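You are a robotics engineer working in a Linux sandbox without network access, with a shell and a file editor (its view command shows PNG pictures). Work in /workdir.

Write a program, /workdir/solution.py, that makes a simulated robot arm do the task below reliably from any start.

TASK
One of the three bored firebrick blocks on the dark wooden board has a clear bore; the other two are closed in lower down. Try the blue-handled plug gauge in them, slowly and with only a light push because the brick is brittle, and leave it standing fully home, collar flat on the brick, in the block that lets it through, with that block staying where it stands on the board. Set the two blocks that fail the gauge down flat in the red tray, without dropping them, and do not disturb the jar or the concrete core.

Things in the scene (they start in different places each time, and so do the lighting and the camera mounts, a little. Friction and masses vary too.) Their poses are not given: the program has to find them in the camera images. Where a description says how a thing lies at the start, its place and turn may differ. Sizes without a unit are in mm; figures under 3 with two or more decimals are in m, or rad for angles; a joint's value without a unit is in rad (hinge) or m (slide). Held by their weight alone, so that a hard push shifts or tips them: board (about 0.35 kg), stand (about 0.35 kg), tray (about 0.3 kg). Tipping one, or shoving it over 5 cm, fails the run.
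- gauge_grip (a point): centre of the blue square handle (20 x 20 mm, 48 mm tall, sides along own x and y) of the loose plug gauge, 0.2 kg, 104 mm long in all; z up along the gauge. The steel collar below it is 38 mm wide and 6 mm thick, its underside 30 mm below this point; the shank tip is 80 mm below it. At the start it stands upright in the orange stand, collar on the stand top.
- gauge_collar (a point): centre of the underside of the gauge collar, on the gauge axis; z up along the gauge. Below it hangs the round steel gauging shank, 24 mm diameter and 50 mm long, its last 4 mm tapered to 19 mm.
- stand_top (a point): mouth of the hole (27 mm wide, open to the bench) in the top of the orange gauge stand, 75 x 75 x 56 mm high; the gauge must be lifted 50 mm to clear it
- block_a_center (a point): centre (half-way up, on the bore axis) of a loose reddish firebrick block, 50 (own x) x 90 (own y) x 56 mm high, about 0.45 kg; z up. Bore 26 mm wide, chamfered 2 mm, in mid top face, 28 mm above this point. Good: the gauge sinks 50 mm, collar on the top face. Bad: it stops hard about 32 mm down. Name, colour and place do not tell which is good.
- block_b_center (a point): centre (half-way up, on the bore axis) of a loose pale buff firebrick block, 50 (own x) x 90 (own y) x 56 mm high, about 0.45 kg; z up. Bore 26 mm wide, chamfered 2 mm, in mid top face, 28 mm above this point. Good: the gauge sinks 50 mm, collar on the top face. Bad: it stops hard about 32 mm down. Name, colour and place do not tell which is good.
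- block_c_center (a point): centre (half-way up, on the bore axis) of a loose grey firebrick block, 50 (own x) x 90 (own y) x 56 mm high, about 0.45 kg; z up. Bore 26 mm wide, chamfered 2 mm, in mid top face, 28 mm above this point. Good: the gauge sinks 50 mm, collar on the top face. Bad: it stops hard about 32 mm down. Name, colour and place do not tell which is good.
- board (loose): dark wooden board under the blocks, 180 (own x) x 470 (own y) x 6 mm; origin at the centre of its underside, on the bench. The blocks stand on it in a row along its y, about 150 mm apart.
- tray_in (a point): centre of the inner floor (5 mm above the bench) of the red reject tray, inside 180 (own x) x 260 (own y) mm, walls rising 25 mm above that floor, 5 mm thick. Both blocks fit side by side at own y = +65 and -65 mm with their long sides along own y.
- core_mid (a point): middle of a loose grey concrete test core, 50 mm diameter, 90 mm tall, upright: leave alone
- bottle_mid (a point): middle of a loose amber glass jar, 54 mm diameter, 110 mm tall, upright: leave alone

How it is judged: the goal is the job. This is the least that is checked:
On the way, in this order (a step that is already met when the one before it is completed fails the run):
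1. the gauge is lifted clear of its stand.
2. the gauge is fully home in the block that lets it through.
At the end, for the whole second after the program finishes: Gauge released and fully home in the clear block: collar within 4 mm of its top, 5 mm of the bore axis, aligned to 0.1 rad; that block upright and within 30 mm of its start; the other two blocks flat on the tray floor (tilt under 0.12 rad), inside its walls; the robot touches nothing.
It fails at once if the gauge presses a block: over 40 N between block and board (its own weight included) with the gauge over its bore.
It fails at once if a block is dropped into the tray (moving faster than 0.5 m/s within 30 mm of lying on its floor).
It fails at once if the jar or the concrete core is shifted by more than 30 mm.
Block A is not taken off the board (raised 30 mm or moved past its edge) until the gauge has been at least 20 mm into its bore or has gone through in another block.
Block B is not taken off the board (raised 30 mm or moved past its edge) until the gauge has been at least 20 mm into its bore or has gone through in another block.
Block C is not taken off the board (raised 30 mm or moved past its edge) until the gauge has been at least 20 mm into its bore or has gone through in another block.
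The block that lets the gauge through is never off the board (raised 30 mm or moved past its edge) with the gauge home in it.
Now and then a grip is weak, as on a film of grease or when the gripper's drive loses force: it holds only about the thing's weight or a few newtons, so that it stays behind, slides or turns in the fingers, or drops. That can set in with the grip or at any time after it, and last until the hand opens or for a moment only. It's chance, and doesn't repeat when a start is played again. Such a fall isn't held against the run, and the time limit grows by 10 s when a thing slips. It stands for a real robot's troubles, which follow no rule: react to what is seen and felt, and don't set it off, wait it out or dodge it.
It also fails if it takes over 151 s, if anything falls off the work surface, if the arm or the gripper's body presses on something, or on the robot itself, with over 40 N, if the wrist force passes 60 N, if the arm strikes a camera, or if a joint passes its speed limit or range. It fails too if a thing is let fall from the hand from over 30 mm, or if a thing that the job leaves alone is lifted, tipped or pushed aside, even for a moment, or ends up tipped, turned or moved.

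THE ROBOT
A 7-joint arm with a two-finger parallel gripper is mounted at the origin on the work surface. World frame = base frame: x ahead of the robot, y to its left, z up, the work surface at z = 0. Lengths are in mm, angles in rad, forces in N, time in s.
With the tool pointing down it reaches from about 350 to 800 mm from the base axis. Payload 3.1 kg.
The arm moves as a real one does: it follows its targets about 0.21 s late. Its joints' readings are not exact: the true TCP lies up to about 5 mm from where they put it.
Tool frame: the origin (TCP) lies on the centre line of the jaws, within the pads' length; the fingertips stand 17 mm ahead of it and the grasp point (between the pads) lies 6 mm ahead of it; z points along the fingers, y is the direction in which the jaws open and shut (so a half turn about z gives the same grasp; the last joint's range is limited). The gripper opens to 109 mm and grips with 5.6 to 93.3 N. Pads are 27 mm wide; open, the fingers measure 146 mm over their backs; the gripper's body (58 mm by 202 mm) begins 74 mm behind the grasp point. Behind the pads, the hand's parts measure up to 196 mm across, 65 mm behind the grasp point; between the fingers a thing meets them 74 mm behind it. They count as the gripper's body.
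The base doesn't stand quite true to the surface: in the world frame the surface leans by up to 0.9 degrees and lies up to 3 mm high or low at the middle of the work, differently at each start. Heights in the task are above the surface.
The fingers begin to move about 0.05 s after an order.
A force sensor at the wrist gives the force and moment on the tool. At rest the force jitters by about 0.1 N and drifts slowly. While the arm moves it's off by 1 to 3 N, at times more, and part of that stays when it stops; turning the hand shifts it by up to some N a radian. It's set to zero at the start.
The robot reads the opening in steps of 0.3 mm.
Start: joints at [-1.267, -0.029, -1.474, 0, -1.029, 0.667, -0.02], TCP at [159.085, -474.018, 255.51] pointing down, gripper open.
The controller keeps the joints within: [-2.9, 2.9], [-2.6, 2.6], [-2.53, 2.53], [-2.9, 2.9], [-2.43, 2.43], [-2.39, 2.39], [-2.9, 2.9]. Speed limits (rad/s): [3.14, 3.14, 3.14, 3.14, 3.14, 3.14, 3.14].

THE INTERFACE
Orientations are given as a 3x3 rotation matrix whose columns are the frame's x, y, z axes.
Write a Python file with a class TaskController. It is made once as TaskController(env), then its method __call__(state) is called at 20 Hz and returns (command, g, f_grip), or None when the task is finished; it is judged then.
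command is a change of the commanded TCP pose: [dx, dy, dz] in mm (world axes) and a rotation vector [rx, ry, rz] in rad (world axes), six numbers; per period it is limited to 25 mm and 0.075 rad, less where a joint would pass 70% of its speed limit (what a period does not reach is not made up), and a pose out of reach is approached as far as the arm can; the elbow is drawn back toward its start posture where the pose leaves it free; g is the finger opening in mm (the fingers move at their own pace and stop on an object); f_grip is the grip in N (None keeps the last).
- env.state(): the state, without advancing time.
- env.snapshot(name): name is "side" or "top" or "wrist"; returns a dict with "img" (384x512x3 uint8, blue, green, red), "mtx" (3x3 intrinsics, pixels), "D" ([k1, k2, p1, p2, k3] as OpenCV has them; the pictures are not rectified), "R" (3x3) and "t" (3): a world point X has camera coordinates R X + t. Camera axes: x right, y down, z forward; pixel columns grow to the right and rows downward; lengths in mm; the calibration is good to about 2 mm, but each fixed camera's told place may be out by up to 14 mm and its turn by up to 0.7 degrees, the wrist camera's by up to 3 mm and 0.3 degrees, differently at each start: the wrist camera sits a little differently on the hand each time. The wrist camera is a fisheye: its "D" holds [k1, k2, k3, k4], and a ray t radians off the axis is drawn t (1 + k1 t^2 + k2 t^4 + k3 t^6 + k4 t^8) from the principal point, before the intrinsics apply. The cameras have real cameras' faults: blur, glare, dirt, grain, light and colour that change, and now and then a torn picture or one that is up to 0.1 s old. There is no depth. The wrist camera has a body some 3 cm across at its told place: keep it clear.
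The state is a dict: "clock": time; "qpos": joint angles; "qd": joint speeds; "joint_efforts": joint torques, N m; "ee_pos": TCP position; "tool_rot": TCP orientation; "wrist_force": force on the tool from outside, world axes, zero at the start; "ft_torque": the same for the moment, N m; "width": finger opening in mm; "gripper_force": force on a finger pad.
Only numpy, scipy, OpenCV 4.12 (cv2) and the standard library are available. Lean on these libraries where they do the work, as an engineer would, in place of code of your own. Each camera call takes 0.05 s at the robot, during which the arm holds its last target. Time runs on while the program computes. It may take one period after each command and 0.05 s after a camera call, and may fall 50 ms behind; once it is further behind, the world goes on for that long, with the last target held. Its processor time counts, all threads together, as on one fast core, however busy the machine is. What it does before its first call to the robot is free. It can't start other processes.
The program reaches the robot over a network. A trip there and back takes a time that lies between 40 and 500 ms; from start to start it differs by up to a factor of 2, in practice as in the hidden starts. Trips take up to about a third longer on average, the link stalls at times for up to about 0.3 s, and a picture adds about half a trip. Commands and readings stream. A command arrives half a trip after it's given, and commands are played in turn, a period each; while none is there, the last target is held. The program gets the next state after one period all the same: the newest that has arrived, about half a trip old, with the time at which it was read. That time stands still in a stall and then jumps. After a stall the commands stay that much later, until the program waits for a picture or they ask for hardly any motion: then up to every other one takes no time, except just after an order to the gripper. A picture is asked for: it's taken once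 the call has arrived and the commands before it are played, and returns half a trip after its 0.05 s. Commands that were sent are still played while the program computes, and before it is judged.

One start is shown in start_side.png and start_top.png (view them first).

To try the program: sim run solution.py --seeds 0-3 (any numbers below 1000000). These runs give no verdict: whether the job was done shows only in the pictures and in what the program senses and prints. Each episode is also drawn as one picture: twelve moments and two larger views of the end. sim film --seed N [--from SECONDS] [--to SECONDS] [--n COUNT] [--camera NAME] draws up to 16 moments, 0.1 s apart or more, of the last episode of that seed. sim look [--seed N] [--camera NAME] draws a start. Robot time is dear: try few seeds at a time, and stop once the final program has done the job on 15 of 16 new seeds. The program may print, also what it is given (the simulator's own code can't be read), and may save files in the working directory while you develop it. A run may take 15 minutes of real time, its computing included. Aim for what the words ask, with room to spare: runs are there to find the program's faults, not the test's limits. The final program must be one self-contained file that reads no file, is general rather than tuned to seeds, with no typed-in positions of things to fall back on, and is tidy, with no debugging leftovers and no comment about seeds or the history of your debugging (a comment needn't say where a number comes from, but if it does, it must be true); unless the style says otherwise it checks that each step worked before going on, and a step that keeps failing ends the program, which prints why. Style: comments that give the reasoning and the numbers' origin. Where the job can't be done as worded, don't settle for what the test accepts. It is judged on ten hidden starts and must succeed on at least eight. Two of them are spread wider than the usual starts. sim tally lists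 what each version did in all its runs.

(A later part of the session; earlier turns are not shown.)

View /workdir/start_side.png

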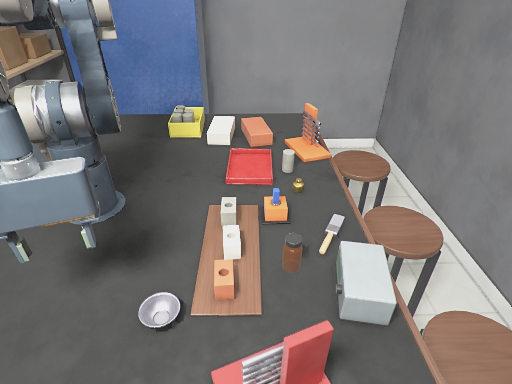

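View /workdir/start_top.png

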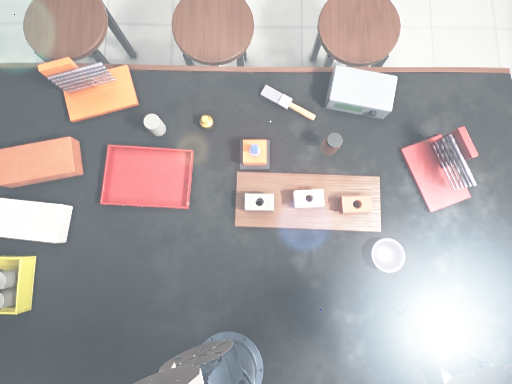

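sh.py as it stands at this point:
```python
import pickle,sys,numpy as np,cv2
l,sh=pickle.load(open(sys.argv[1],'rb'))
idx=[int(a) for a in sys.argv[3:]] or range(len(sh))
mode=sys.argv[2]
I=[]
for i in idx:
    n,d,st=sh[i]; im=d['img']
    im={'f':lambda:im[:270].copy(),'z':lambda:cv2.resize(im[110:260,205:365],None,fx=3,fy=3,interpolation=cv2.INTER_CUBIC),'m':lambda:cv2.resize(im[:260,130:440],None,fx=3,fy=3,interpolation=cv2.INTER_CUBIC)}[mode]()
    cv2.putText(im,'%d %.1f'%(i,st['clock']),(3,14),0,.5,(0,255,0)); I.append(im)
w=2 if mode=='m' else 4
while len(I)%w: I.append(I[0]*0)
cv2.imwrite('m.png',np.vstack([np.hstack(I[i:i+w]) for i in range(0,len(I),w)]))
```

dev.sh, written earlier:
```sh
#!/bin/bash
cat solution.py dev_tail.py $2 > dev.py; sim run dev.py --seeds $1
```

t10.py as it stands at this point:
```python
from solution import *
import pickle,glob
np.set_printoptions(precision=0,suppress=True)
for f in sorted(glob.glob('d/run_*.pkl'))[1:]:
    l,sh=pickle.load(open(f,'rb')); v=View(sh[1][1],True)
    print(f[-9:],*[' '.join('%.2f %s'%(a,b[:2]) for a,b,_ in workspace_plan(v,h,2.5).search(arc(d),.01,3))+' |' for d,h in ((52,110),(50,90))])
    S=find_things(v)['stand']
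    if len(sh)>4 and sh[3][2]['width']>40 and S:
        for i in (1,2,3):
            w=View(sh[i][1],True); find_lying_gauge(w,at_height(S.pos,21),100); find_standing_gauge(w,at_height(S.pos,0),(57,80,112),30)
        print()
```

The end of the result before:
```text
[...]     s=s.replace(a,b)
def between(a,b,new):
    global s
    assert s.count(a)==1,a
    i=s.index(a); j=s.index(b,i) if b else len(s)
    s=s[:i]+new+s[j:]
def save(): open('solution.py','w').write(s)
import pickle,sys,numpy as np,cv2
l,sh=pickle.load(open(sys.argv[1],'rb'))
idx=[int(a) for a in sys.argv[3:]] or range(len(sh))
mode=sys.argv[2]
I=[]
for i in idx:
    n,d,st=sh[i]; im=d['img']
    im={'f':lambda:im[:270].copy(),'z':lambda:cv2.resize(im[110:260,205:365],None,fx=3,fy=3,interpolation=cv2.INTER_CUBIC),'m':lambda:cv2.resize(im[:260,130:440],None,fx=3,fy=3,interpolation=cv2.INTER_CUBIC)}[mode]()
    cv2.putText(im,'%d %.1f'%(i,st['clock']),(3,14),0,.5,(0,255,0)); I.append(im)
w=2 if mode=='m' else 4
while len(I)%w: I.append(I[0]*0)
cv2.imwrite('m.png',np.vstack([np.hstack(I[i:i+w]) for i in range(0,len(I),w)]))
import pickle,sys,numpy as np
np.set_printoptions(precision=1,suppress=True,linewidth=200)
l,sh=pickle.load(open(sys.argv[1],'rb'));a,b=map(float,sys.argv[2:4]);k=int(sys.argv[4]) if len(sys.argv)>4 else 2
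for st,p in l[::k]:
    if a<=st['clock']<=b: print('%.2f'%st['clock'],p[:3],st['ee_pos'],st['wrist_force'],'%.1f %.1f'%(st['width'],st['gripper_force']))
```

```bash
cd /workdir && sed -n 900,975p solution.py; ./dev.sh 105
```

```text
            # Contacts are expected at the mouth, at the obstruction and at the collar. The mouth's
            # chamfer yields, so more lead is allowed there.
            z = mouth[2]
            zones = [(z + doubt, z - 2 - doubt, 2.2),
                     (z - BLOCKED_DEPTH + doubt, z - BLOCKED_DEPTH - doubt, lead),
                     (z - SHANK + doubt, -np.inf, lead)]
            force, stopped = yield from arm.feel_down(z - SHANK - 2 - doubt, zones)
            view = yield from arm.look()
            depth = z - stopped + slide
            slide = self.gauge_slide(view)
            depth -= slide
            self.report(f"the gauge went {depth:.1f} mm in")
            if depth > BLOCKED_DEPTH - 7:
                return depth, slide
            # On the chamfer, the side force points toward the middle of the hole. On the flat there
            # is none; then search to and fro along the hand's x, the one way that the gauge can
            # swing between the pads, in steps less than the 5.5 mm that taper and chamfer take up.
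            side = np.zeros(3) if force is None else at_height(force, 0)
            if np.linalg.norm(side) > 1.5:
                self.nudge += 1.5 * side / np.linalg.norm(side)
            elif depth < 4 + 2 * doubt:
                self.nudge += search * rot_z(arm.yaw)[:, 0]
            yield from arm.to_height(self.tcp_for_tip(seat.pos + 6 * UP, slide)[2], 60)
        raise GiveUp("the gauge will not enter the hole")

    # ------------------------------------------------------------ a fallen gauge

    def find_fallen_gauge(self):
        """Look for the gauge around the hand. Returns it and the thing whose hole it is in, if any.

        What it rests on is unknown, so its height is triangulated from two pictures.
        """
        arm = self.arm
        bench = self.blocks[1].pos[2] - BLOCK_HEIGHT - BOARD_TOP
        spot = at_height(arm.state["ee_pos"], bench)
        # Collar heights of a gauge on its tip or home, stopped in a bore, or on its tip on a block.
        rises = (57, 80, 112)

        def lying(view, near, half_size):
            return find_lying_gauge(view, at_height(near, bench + 21), half_size)

        def standing(view, near, half_size):
            return find_standing_gauge(view, at_height(near, bench), rises, half_size / 3)

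        yield from arm.set_fingers(max(arm.opening, LYING_OPENING), GAUGE_GRIP)
        yield from arm.to_height(230)
        arm.opening = 109.0  # out of the camera's way
        yield from arm.move_camera(spot, 230)
        first = yield from self.look_until(
            lambda v: lying(v, spot, 260) or standing(v, spot, 260), "where the gauge fell")
        gauge, view = first
        for thing in (*self.blocks, self.stand):
            if apart(thing.pos, spot) < 150:  # it may have been knocked
                relocate(view, thing, oblique=True)
        # The second picture is taken 110 mm across a lying gauge's axis from the first.
        across = rot_z(gauge.yaw)[:, 1]
        offset = across @ (view.centre - gauge.pos)
        yield from arm.move_camera(gauge.pos + (offset - np.copysign(110, offset)) * across, 230)
        find = lying if gauge.lying else standing
        second = yield from self.look_until(lambda v: find(v, gauge.pos, 100), "the fallen gauge")
        if gauge.lying:
            tip, end = (triangulate((first, second), along) for along in (-40, 40))
            self.report("the gauge is lying on its side")
            return Gauge((tip + end) / 2, end - tip, bearing(tip - end)), None
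        pos = triangulate((first, second), HANDLE_TOP) - HANDLE_TOP * UP
        for seat in (*self.blocks, self.stand):
            if apart(pos, seat.pos) < 11 and pos[2] - seat.pos[2] < 35:
                seated = yield from self.see_standing_gauge(seat)
                if seated:
                    return seated, seat
        self.report("the gauge is standing on its tip")
        return Gauge(pos, UP, gauge.yaw), None

    def plan_lying_grasp(self, gauge, alongs, leans, turns):
        """A grasp (TCP, yaw, lean) of the lying gauge that clears the other things, or None.

seed 105: ran (71.75 s, 0.64 s of it while the program computed)
  peaks (forces smoothed over 0.04 s; joint_speed as a share of its limit): {'wrist_N': 14.21, 'joint_speed': 0.46}
  printed:
      29.4 s  the gauge went 44.8 mm in
      33.3 s  the collar stands -5.2 mm over the hole
      33.3 s  the gauge stands home
      49.9 s  a reject lies flat in the tray
      70.2 s  a reject lies flat in the tray
      70.2 s  done: the gauge is home and both rejects are in the tray
    d/run_17992219744.pkl
seed 105 drawn, picture: /workdir/pics/film_41_105.png
1 run
```

```bash
cd /workdir && python3 sh.py d/run_17992219744.pkl m 3 4 5 6 7 8 9 10 11 12; python3 - <<'E'
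import pickle,numpy as np
l,sh=pickle.load(open('d/run_17992219744.pkl','rb'))
for i,(n,d,st) in enumerate(sh): print(i,n,'%.1f'%st['clock'],np.round(st['ee_pos'],1),np.round(st['wrist_force'],1))
E
```

View /workdir/m.png

```text
0 wrist 0.3 [ 157.5 -467.   245.4] [-0.1  0.1 -0.6]
1 top 0.8 [ 157.6 -467.2  245.6] [-0.1  0.3 -0. ]
2 wrist 3.9 [499.8 -50.3 350. ] [-1.2 -0.3 -0.2]
3 wrist 6.6 [ 601.7 -262.7  150.2] [-1.2 -1.  -0.4]
4 wrist 10.1 [ 630.2 -122.9  150. ] [ 0.3  0.2 -0.5]
5 wrist 13.2 [ 660.3 -204.5  107.9] [-0.9  0.4  5.8]
6 wrist 15.4 [ 659.6 -204.1  182.5] [ 0.3  0.4 -2.1]
7 wrist 17.4 [ 470.1 -150.1  182.6] [ 0.2  0.2 -2.1]
8 wrist 19.3 [ 485.  -213.9  166. ] [ 0.4  0.4 -2.1]
9 wrist 29.4 [ 485.1 -215.1  114.9] [-1.3 -0.6  5.5]
10 wrist 31.5 [ 483.5 -216.3  174.1] [ 0.3  0.  -0.4]
11 wrist 33.3 [ 452.1 -137.   174.2] [ 0.2  0.2 -0.2]
12 wrist 35.9 [435.3  13.4 161. ] [ 0.1 -0.1 -0.5]
13 wrist 40.0 [461.6 -66.7  66.9] [ 0.3 -0.2 -4.2]
14 wrist 43.9 [585.6 351.8 109.6] [ 0.4  0.1 -4.3]
15 wrist 45.9 [586.9 351.9  58.7] [ 0.6 -0.2 -4.2]
16 wrist 49.9 [558.3 432.3 161.1] [ 0.1  0.2 -0.6]
17 wrist 54.7 [ 452.7 -288.9  161. ] [ 0.3  0.1 -0.6]
18 wrist 58.9 [ 474.3 -367.4   66.9] [ 0.4 -0.1 -5.6]
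19 wrist 64.5 [593.2 231.8 109.7] [ 0.1 -0.2 -5.4]
20 wrist 66.5 [592.3 229.3  58.3] [ 0.4  0.1 -5.3]
21 wrist 70.2 [563.8 309.3 161. ] [ 0.3  0.1 -0.2]
```

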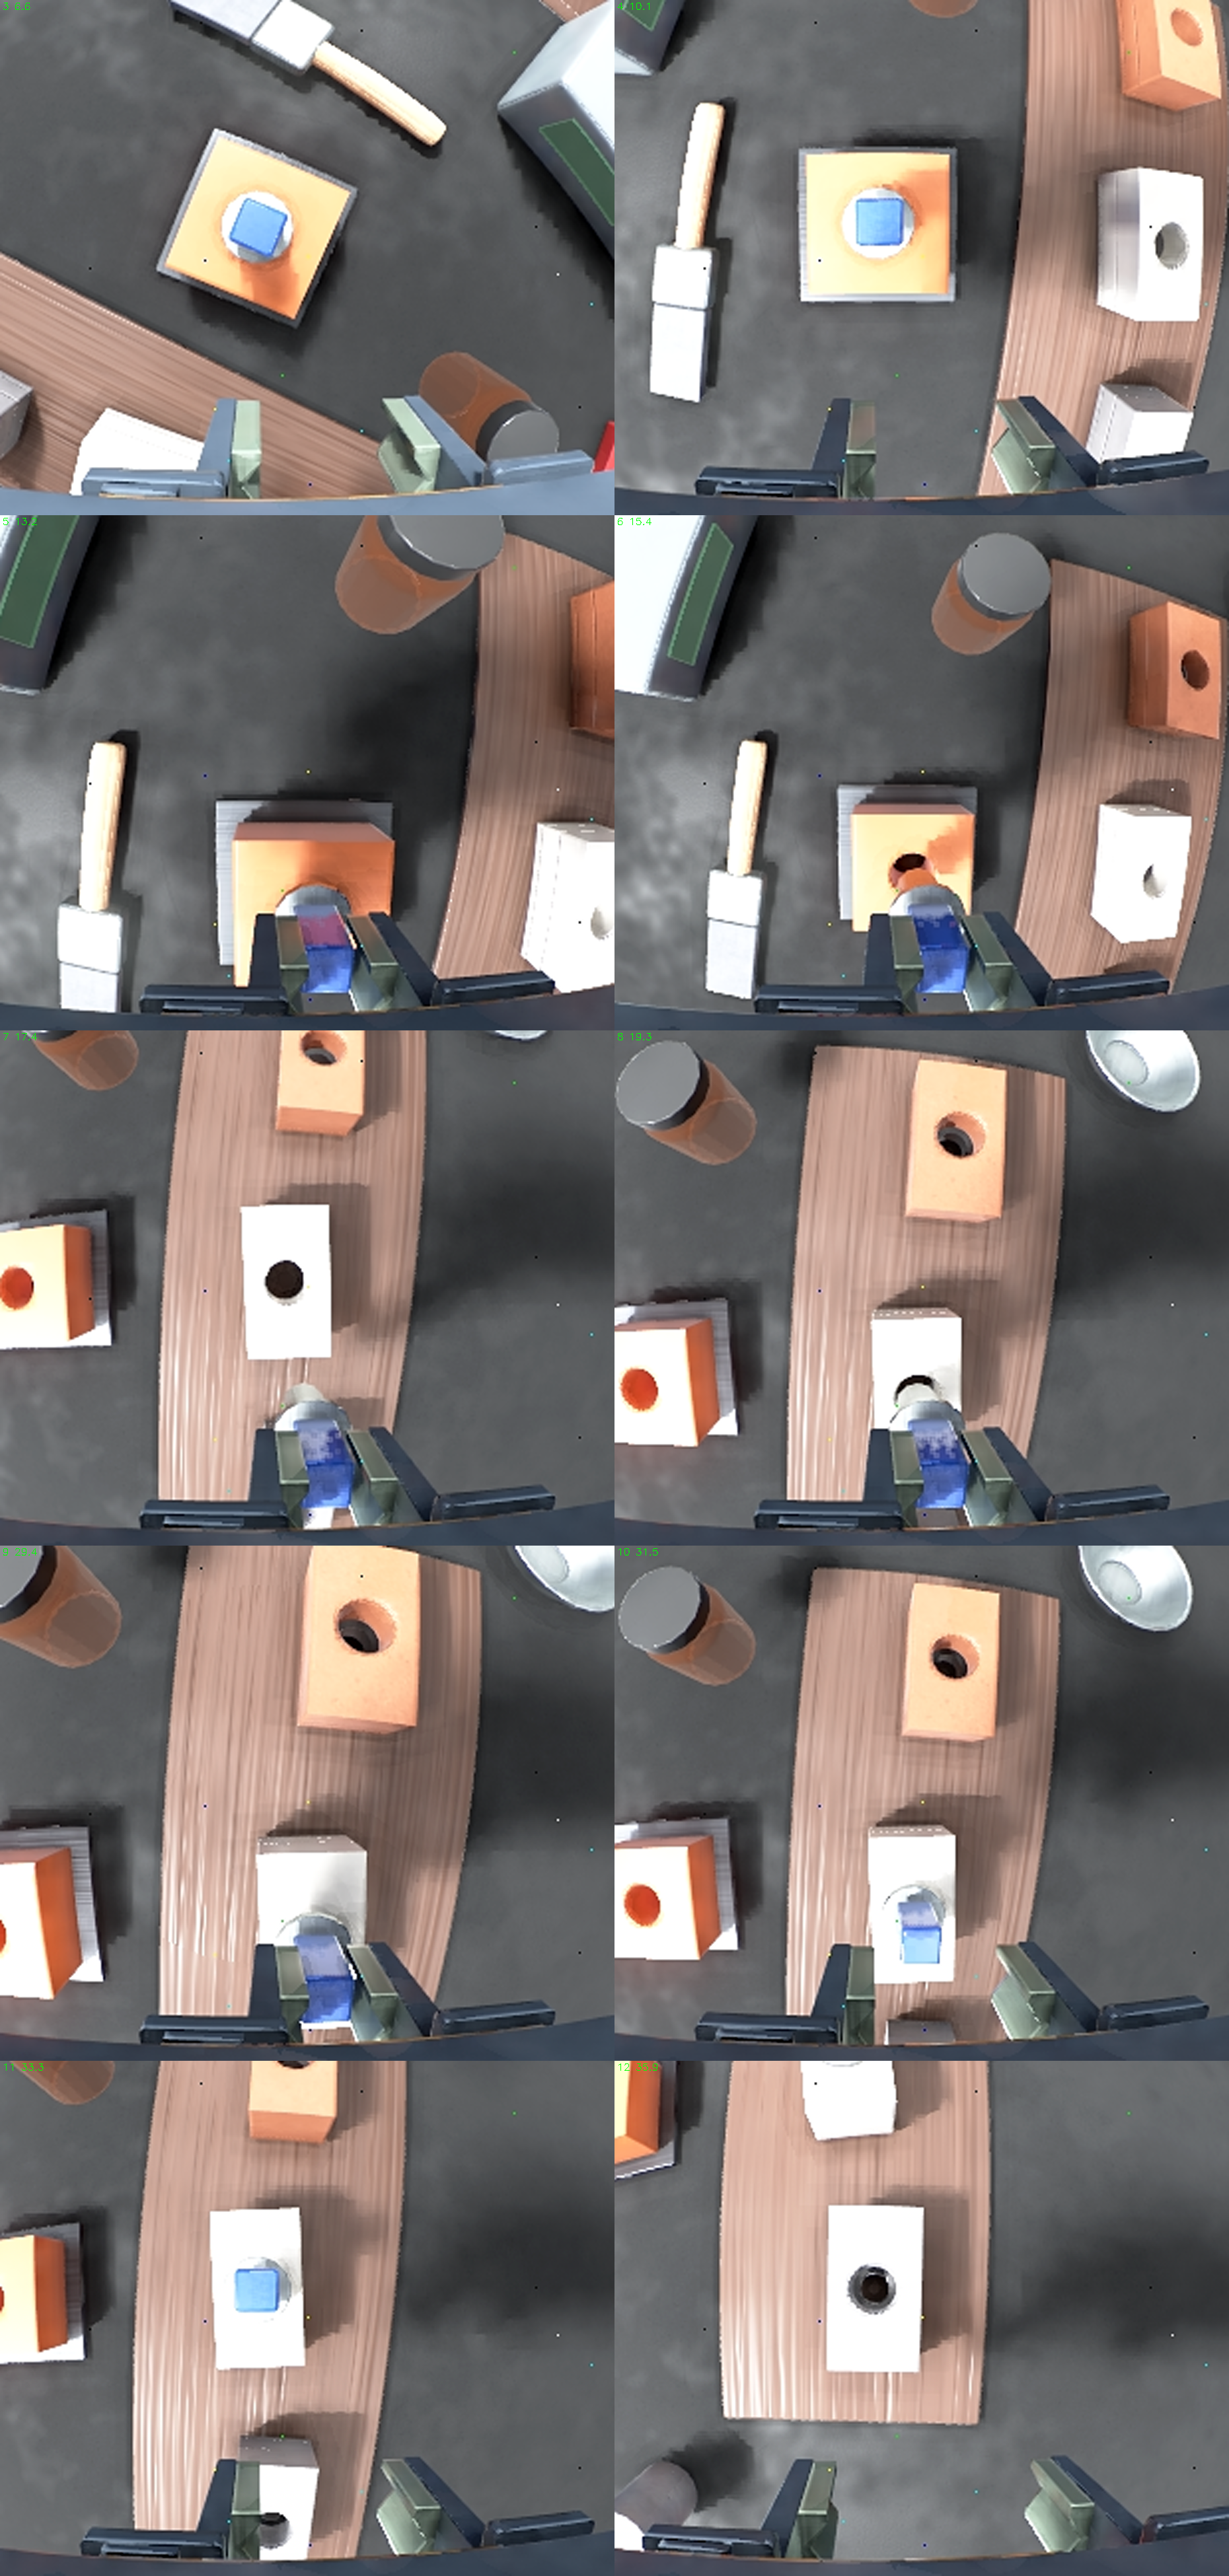

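```bash
cd /workdir && cat > off1.py <<'E'
import pickle,glob,numpy as np,cv2,copy
exec(open('solution.py').read())
def orange(view):
    v=copy.copy(view); b,g,r=cv2.split(view.img); grey=(b+g+r)/3
    v.img=cv2.merge([3*np.maximum(r-b,0),grey*0.3,grey*0.3]); return v
T=[]
for f in sorted(glob.glob('d/run_*.pkl')):
    try: l,sh=pickle.load(open(f,'rb'))
    except Exception: continue
    if len(sh)<9 or abs(sh[2][2]['ee_pos'][2]-350)>3 or abs(sh[3][2]['ee_pos'][2]-150)>3: continue
    th=find_things(View(sh[2][1],True))
    if not th['stand'] or not th['blocks']: continue
    out=[]
    for m in (0,1):
        st=copy.copy(th['stand'])
        for i in (3,4):
            v=View(sh[i][1],True)
            ok=relocate(orange(v) if m else v,st); out.append(st.pos[2] if ok else np.nan)
    b=min(th['blocks'],key=lambda b:apart(b.pos,th['stand'].pos))
    ok=relocate(View(sh[7][1],True),b)
    print(f[-10:],np.round(th['stand'].pos[:2]),np.round(out,1),'block-6 %.1f'%(b.pos[2]-6),'grip z %.1f stop z %.1f  diff %.1f  dist %.0f'%(sh[5][2]['ee_pos'][2],sh[9][2]['ee_pos'][2],sh[9][2]['ee_pos'][2]-sh[5][2]['ee_pos'][2],apart(b.pos,st.pos)))
    im=sh[4][1]['img'][55:175,196:326]; T.append(cv2.resize(im,None,fx=2,fy=2))
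while len(T)%6: T.append(T[0]*0)
cv2.imwrite('m.png',np.vstack([np.hstack(T[i:i+6]) for i in range(0,len(T),6)]))
E
python3 off1.py
```

View /workdir/m.png

```text
195520.pkl [ 618. -150.] [62.7 64.  64.4 68.4] block-6 62.8 grip z 106.2 stop z 230.1  diff 123.9  dist 177
Traceback (most recent call last):
  File "/workdir/off1.py", line 21, in <module>
    print(f[-10:],np.round(th['stand'].pos[:2]),np.round(out,1),'block-6 %.1f'%(b.pos[2]-6),'grip z %.1f stop z %.1f  diff %.1f  dist %.0f'%(sh[5][2]['ee_pos'][2],sh[9][2]['ee_pos'][2],sh[9][2]['ee_pos'][2]-sh[5][2]['ee_pos'][2],apart(b.pos,st.pos)))
                                                                                                                                                                   ~~^^^
IndexError: list index out of range
```

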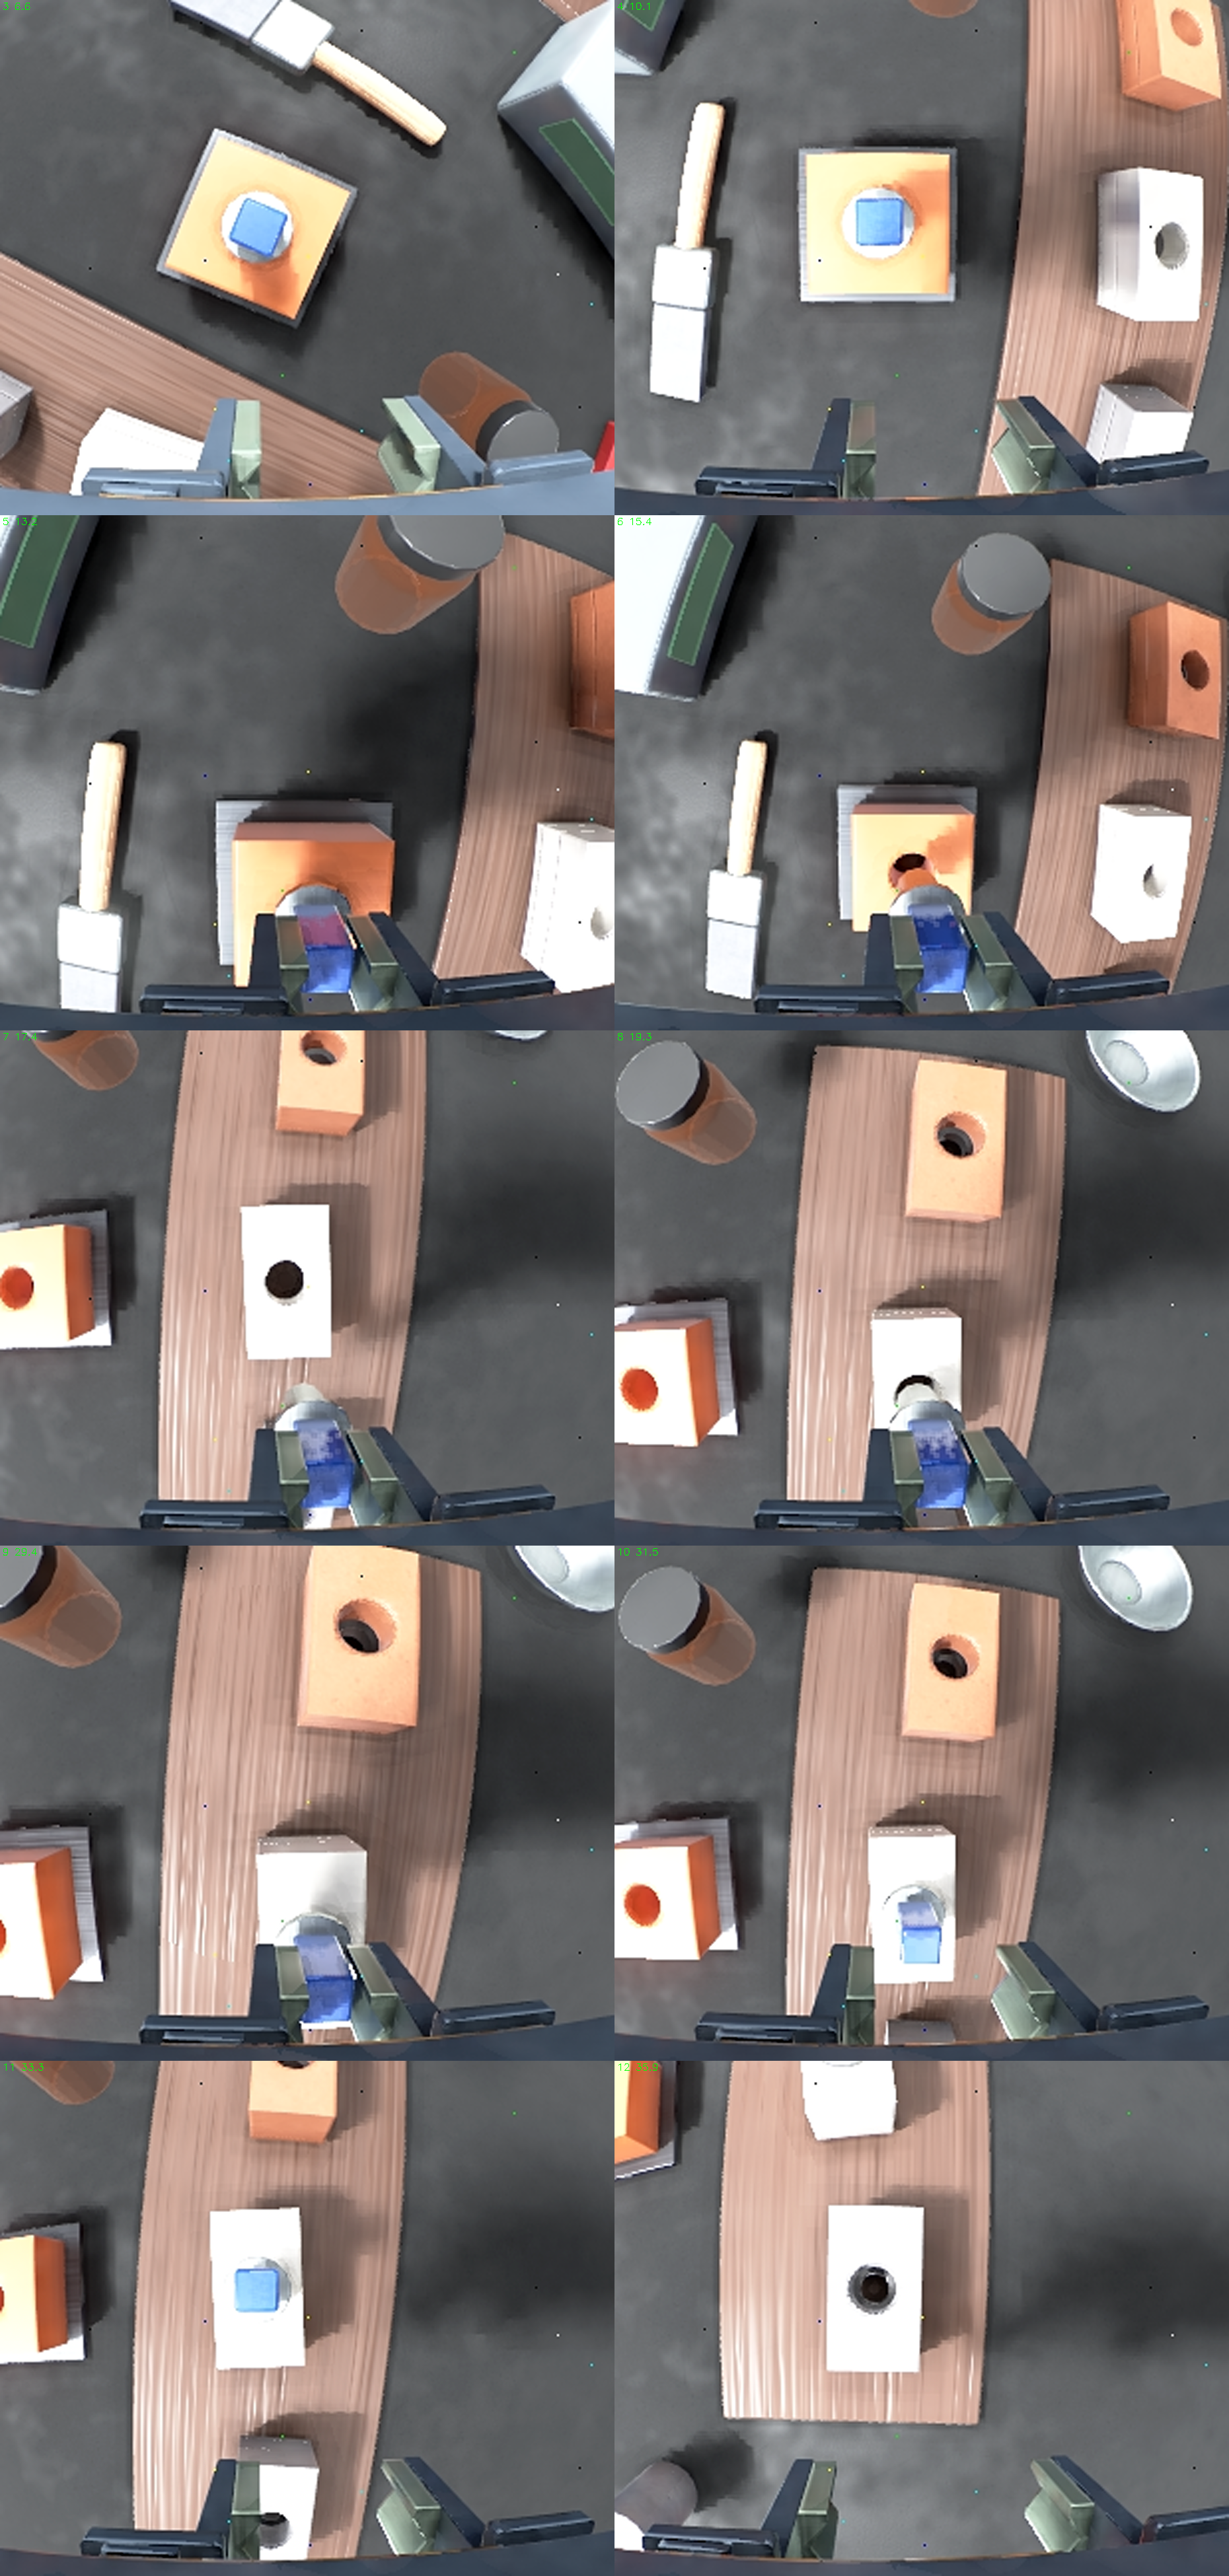

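```bash
cd /workdir && sed -i 's/len(sh)<9/len(sh)<10/' off1.py && python3 off1.py
```

```text
195520.pkl [ 618. -150.] [62.7 64.  64.4 68.4] block-6 62.8 grip z 106.2 stop z 230.1  diff 123.9  dist 177
198889.pkl [ 678. -228.] [55.5 57.3 52.8 55.5] block-6 66.1 grip z 99.6 stop z 230.0  diff 130.4  dist 186
200975.pkl [ 678. -228.] [56.1 55.5 60.8 58.7] block-6 63.9 grip z 98.0 stop z 44.7  diff -53.3  dist 186
205010.pkl [ 678. -228.] [56.2 55.5 54.4 58.6] block-6 60.6 grip z 98.1 stop z 32.0  diff -66.1  dist 186
208367.pkl [642. -30.] [57.8 58.  60.  60.3] block-6 56.2 grip z 100.1 stop z 169.1  diff 69.0  dist 143
210492.pkl [ 665. -128.] [54.  53.6 55.5 55.1] block-6 56.0 grip z 96.0 stop z 39.4  diff -56.6  dist 188
212058.pkl [ 608. -162.] [57.1 56.7 57.4 57.1] block-6 56.0 grip z 99.1 stop z 230.0  diff 130.9  dist 172
212695.pkl [658.  55.] [54.3 53.8 56.9 55.3] block-6 53.4 grip z 160.9 stop z 161.0  diff 0.1  dist 193
212717.pkl [652. -95.] [57.2 57.  57.9 57.6] block-6 56.0 grip z 161.0 stop z 161.0  diff 0.1  dist 138
212875.pkl [ 670. -110.] [59.1 59.3 60.4 60.7] block-6 57.9 grip z 160.9 stop z 161.0  diff 0.1  dist 105
219744.pkl [ 662. -202.] [59.  71.5 60.8 59.8] block-6 61.2 grip z 107.9 stop z 114.9  diff 7.0  dist 176
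```

View /workdir/m.png

```bash
cd /workdir && ls d/*.pkl | wc -l; python3 - <<'E'
import pickle,glob,numpy as np
for f in sorted(glob.glob('d/run_*.pkl')):
    try: l,sh=pickle.load(open(f,'rb'))
    except Exception as e: print(f,e); continue
    print(f[-10:],len(sh),[(s[0][0],int(s[2]['ee_pos'][2])) for s in sh[:8]])
E
```

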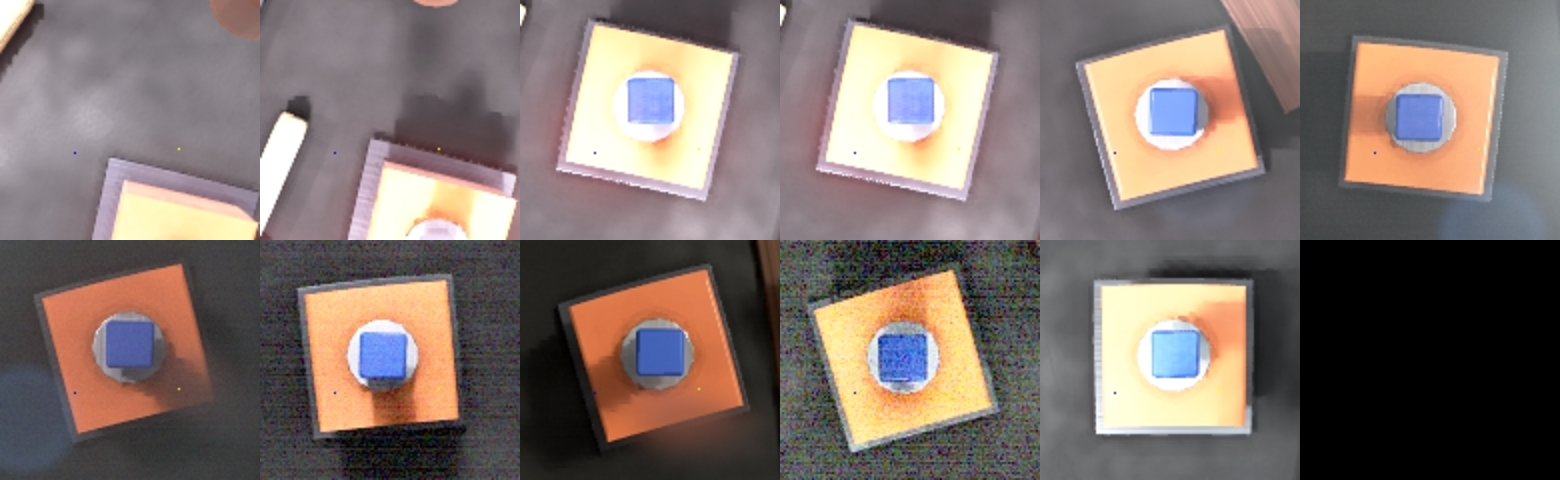

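```text
33
185062.pkl 23 [('w', 350), ('w', 150), ('w', 150), ('w', 100), ('w', 182), ('w', 182), ('w', 159), ('w', 123)]
187174.pkl 24 [('w', 251), ('w', 350), ('w', 150), ('w', 150), ('w', 100), ('w', 182), ('w', 182), ('w', 160)]
187233.pkl 28 [('w', 245), ('w', 350), ('w', 150), ('w', 150), ('w', 101), ('w', 182), ('w', 182), ('w', 159)]
187537.pkl 31 [('w', 245), ('w', 350), ('w', 150), ('w', 150), ('w', 94), ('w', 182), ('w', 182), ('w', 154)]
187551.pkl 30 [('w', 245), ('w', 350), ('w', 150), ('w', 150), ('w', 100), ('w', 181), ('w', 182), ('w', 160)]
190370.pkl 5 [('w', 245), ('w', 350), ('w', 146), ('w', 141), ('w', 142)]
191429.pkl 20 [('w', 245), ('w', 350), ('w', 150), ('w', 150), ('w', 99), ('w', 182), ('w', 182), ('w', 158)]
191495.pkl 26 [('w', 251), ('w', 350), ('w', 150), ('w', 150), ('w', 103), ('w', 182), ('w', 182), ('w', 160)]
191524.pkl 28 [('w', 245), ('w', 350), ('w', 150), ('w', 150), ('w', 100), ('w', 182), ('w', 182), ('w', 161)]
191533.pkl 24 [('w', 245), ('w', 350), ('w', 150), ('w', 150), ('w', 103), ('w', 182), ('w', 182), ('w', 163)]
192575.pkl 24 [('w', 251), ('w', 350), ('w', 150), ('w', 149), ('w', 100), ('w', 182), ('w', 182), ('w', 158)]
195322.pkl 5 [('w', 245), ('w', 350), ('w', 350), ('w', 350), ('t', 350)]
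195516.pkl 11 [('w', 245), ('w', 350), ('w', 152), ('w', 150), ('w', 94), ('w', 182), ('w', 230), ('w', 229)]
195520.pkl 11 [('w', 245), ('w', 350), ('w', 350), ('w', 150), ('w', 150), ('w', 106), ('w', 182), ('w', 230)]
195541.pkl 5 [('w', 245), ('w', 350), ('w', 150), ('w', 150), ('w', 100)]
195665.pkl 11 [('w', 245), ('w', 350), ('w', 150), ('w', 150), ('w', 98), ('w', 182), ('w', 230), ('w', 229)]
195870.pkl 10 [('w', 245), ('w', 350), ('w', 150), ('w', 150), ('w', 96), ('w', 182), ('w', 230), ('w', 230)]
198816.pkl 9 [('w', 245), ('t', 245), ('w', 350), ('w', 150), ('w', 150), ('w', 105), ('w', 181), ('w', 229)]
198889.pkl 12 [('w', 245), ('t', 245), ('w', 350), ('w', 150), ('w', 150), ('w', 99), ('w', 182), ('w', 229)]
200380.pkl 9 [('w', 245), ('t', 245), ('w', 350), ('w', 150), ('w', 150), ('w', 98), ('w', 182), ('w', 230)]
200975.pkl 21 [('w', 245), ('t', 245), ('w', 350), ('w', 150), ('w', 150), ('w', 98), ('w', 182), ('w', 229)]
202756.pkl 9 [('w', 245), ('t', 245), ('w', 350), ('w', 150), ('w', 150), ('w', 98), ('w', 182), ('w', 229)]
205010.pkl 45 [('w', 245), ('t', 245), ('w', 350), ('w', 150), ('w', 150), ('w', 98), ('w', 182), ('w', 229)]
208367.pkl 30 [('w', 245), ('t', 245), ('w', 350), ('w', 150), ('w', 149), ('w', 100), ('w', 182), ('w', 182)]
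210492.pkl 34 [('w', 245), ('t', 245), ('w', 350), ('w', 150), ('w', 149), ('w', 96), ('w', 182), ('w', 230)]
212058.pkl 27 [('w', 245), ('t', 245), ('w', 350), ('w', 150), ('w', 149), ('w', 99), ('w', 182), ('w', 182)]
212695.pkl 11 [('w', 245), ('t', 245), ('w', 350), ('w', 150), ('w', 149), ('w', 160), ('w', 61), ('w', 160)]
212717.pkl 11 [('w', 245), ('t', 245), ('w', 350), ('w', 150), ('w', 149), ('w', 160), ('w', 61), ('w', 160)]
212875.pkl 13 [('w', 245), ('t', 245), ('w', 350), ('w', 150), ('w', 149), ('w', 160), ('w', 65), ('w', 160)]
219744.pkl 22 [('w', 245), ('t', 245), ('w', 350), ('w', 150), ('w', 150), ('w', 107), ('w', 182), ('w', 182)]
```

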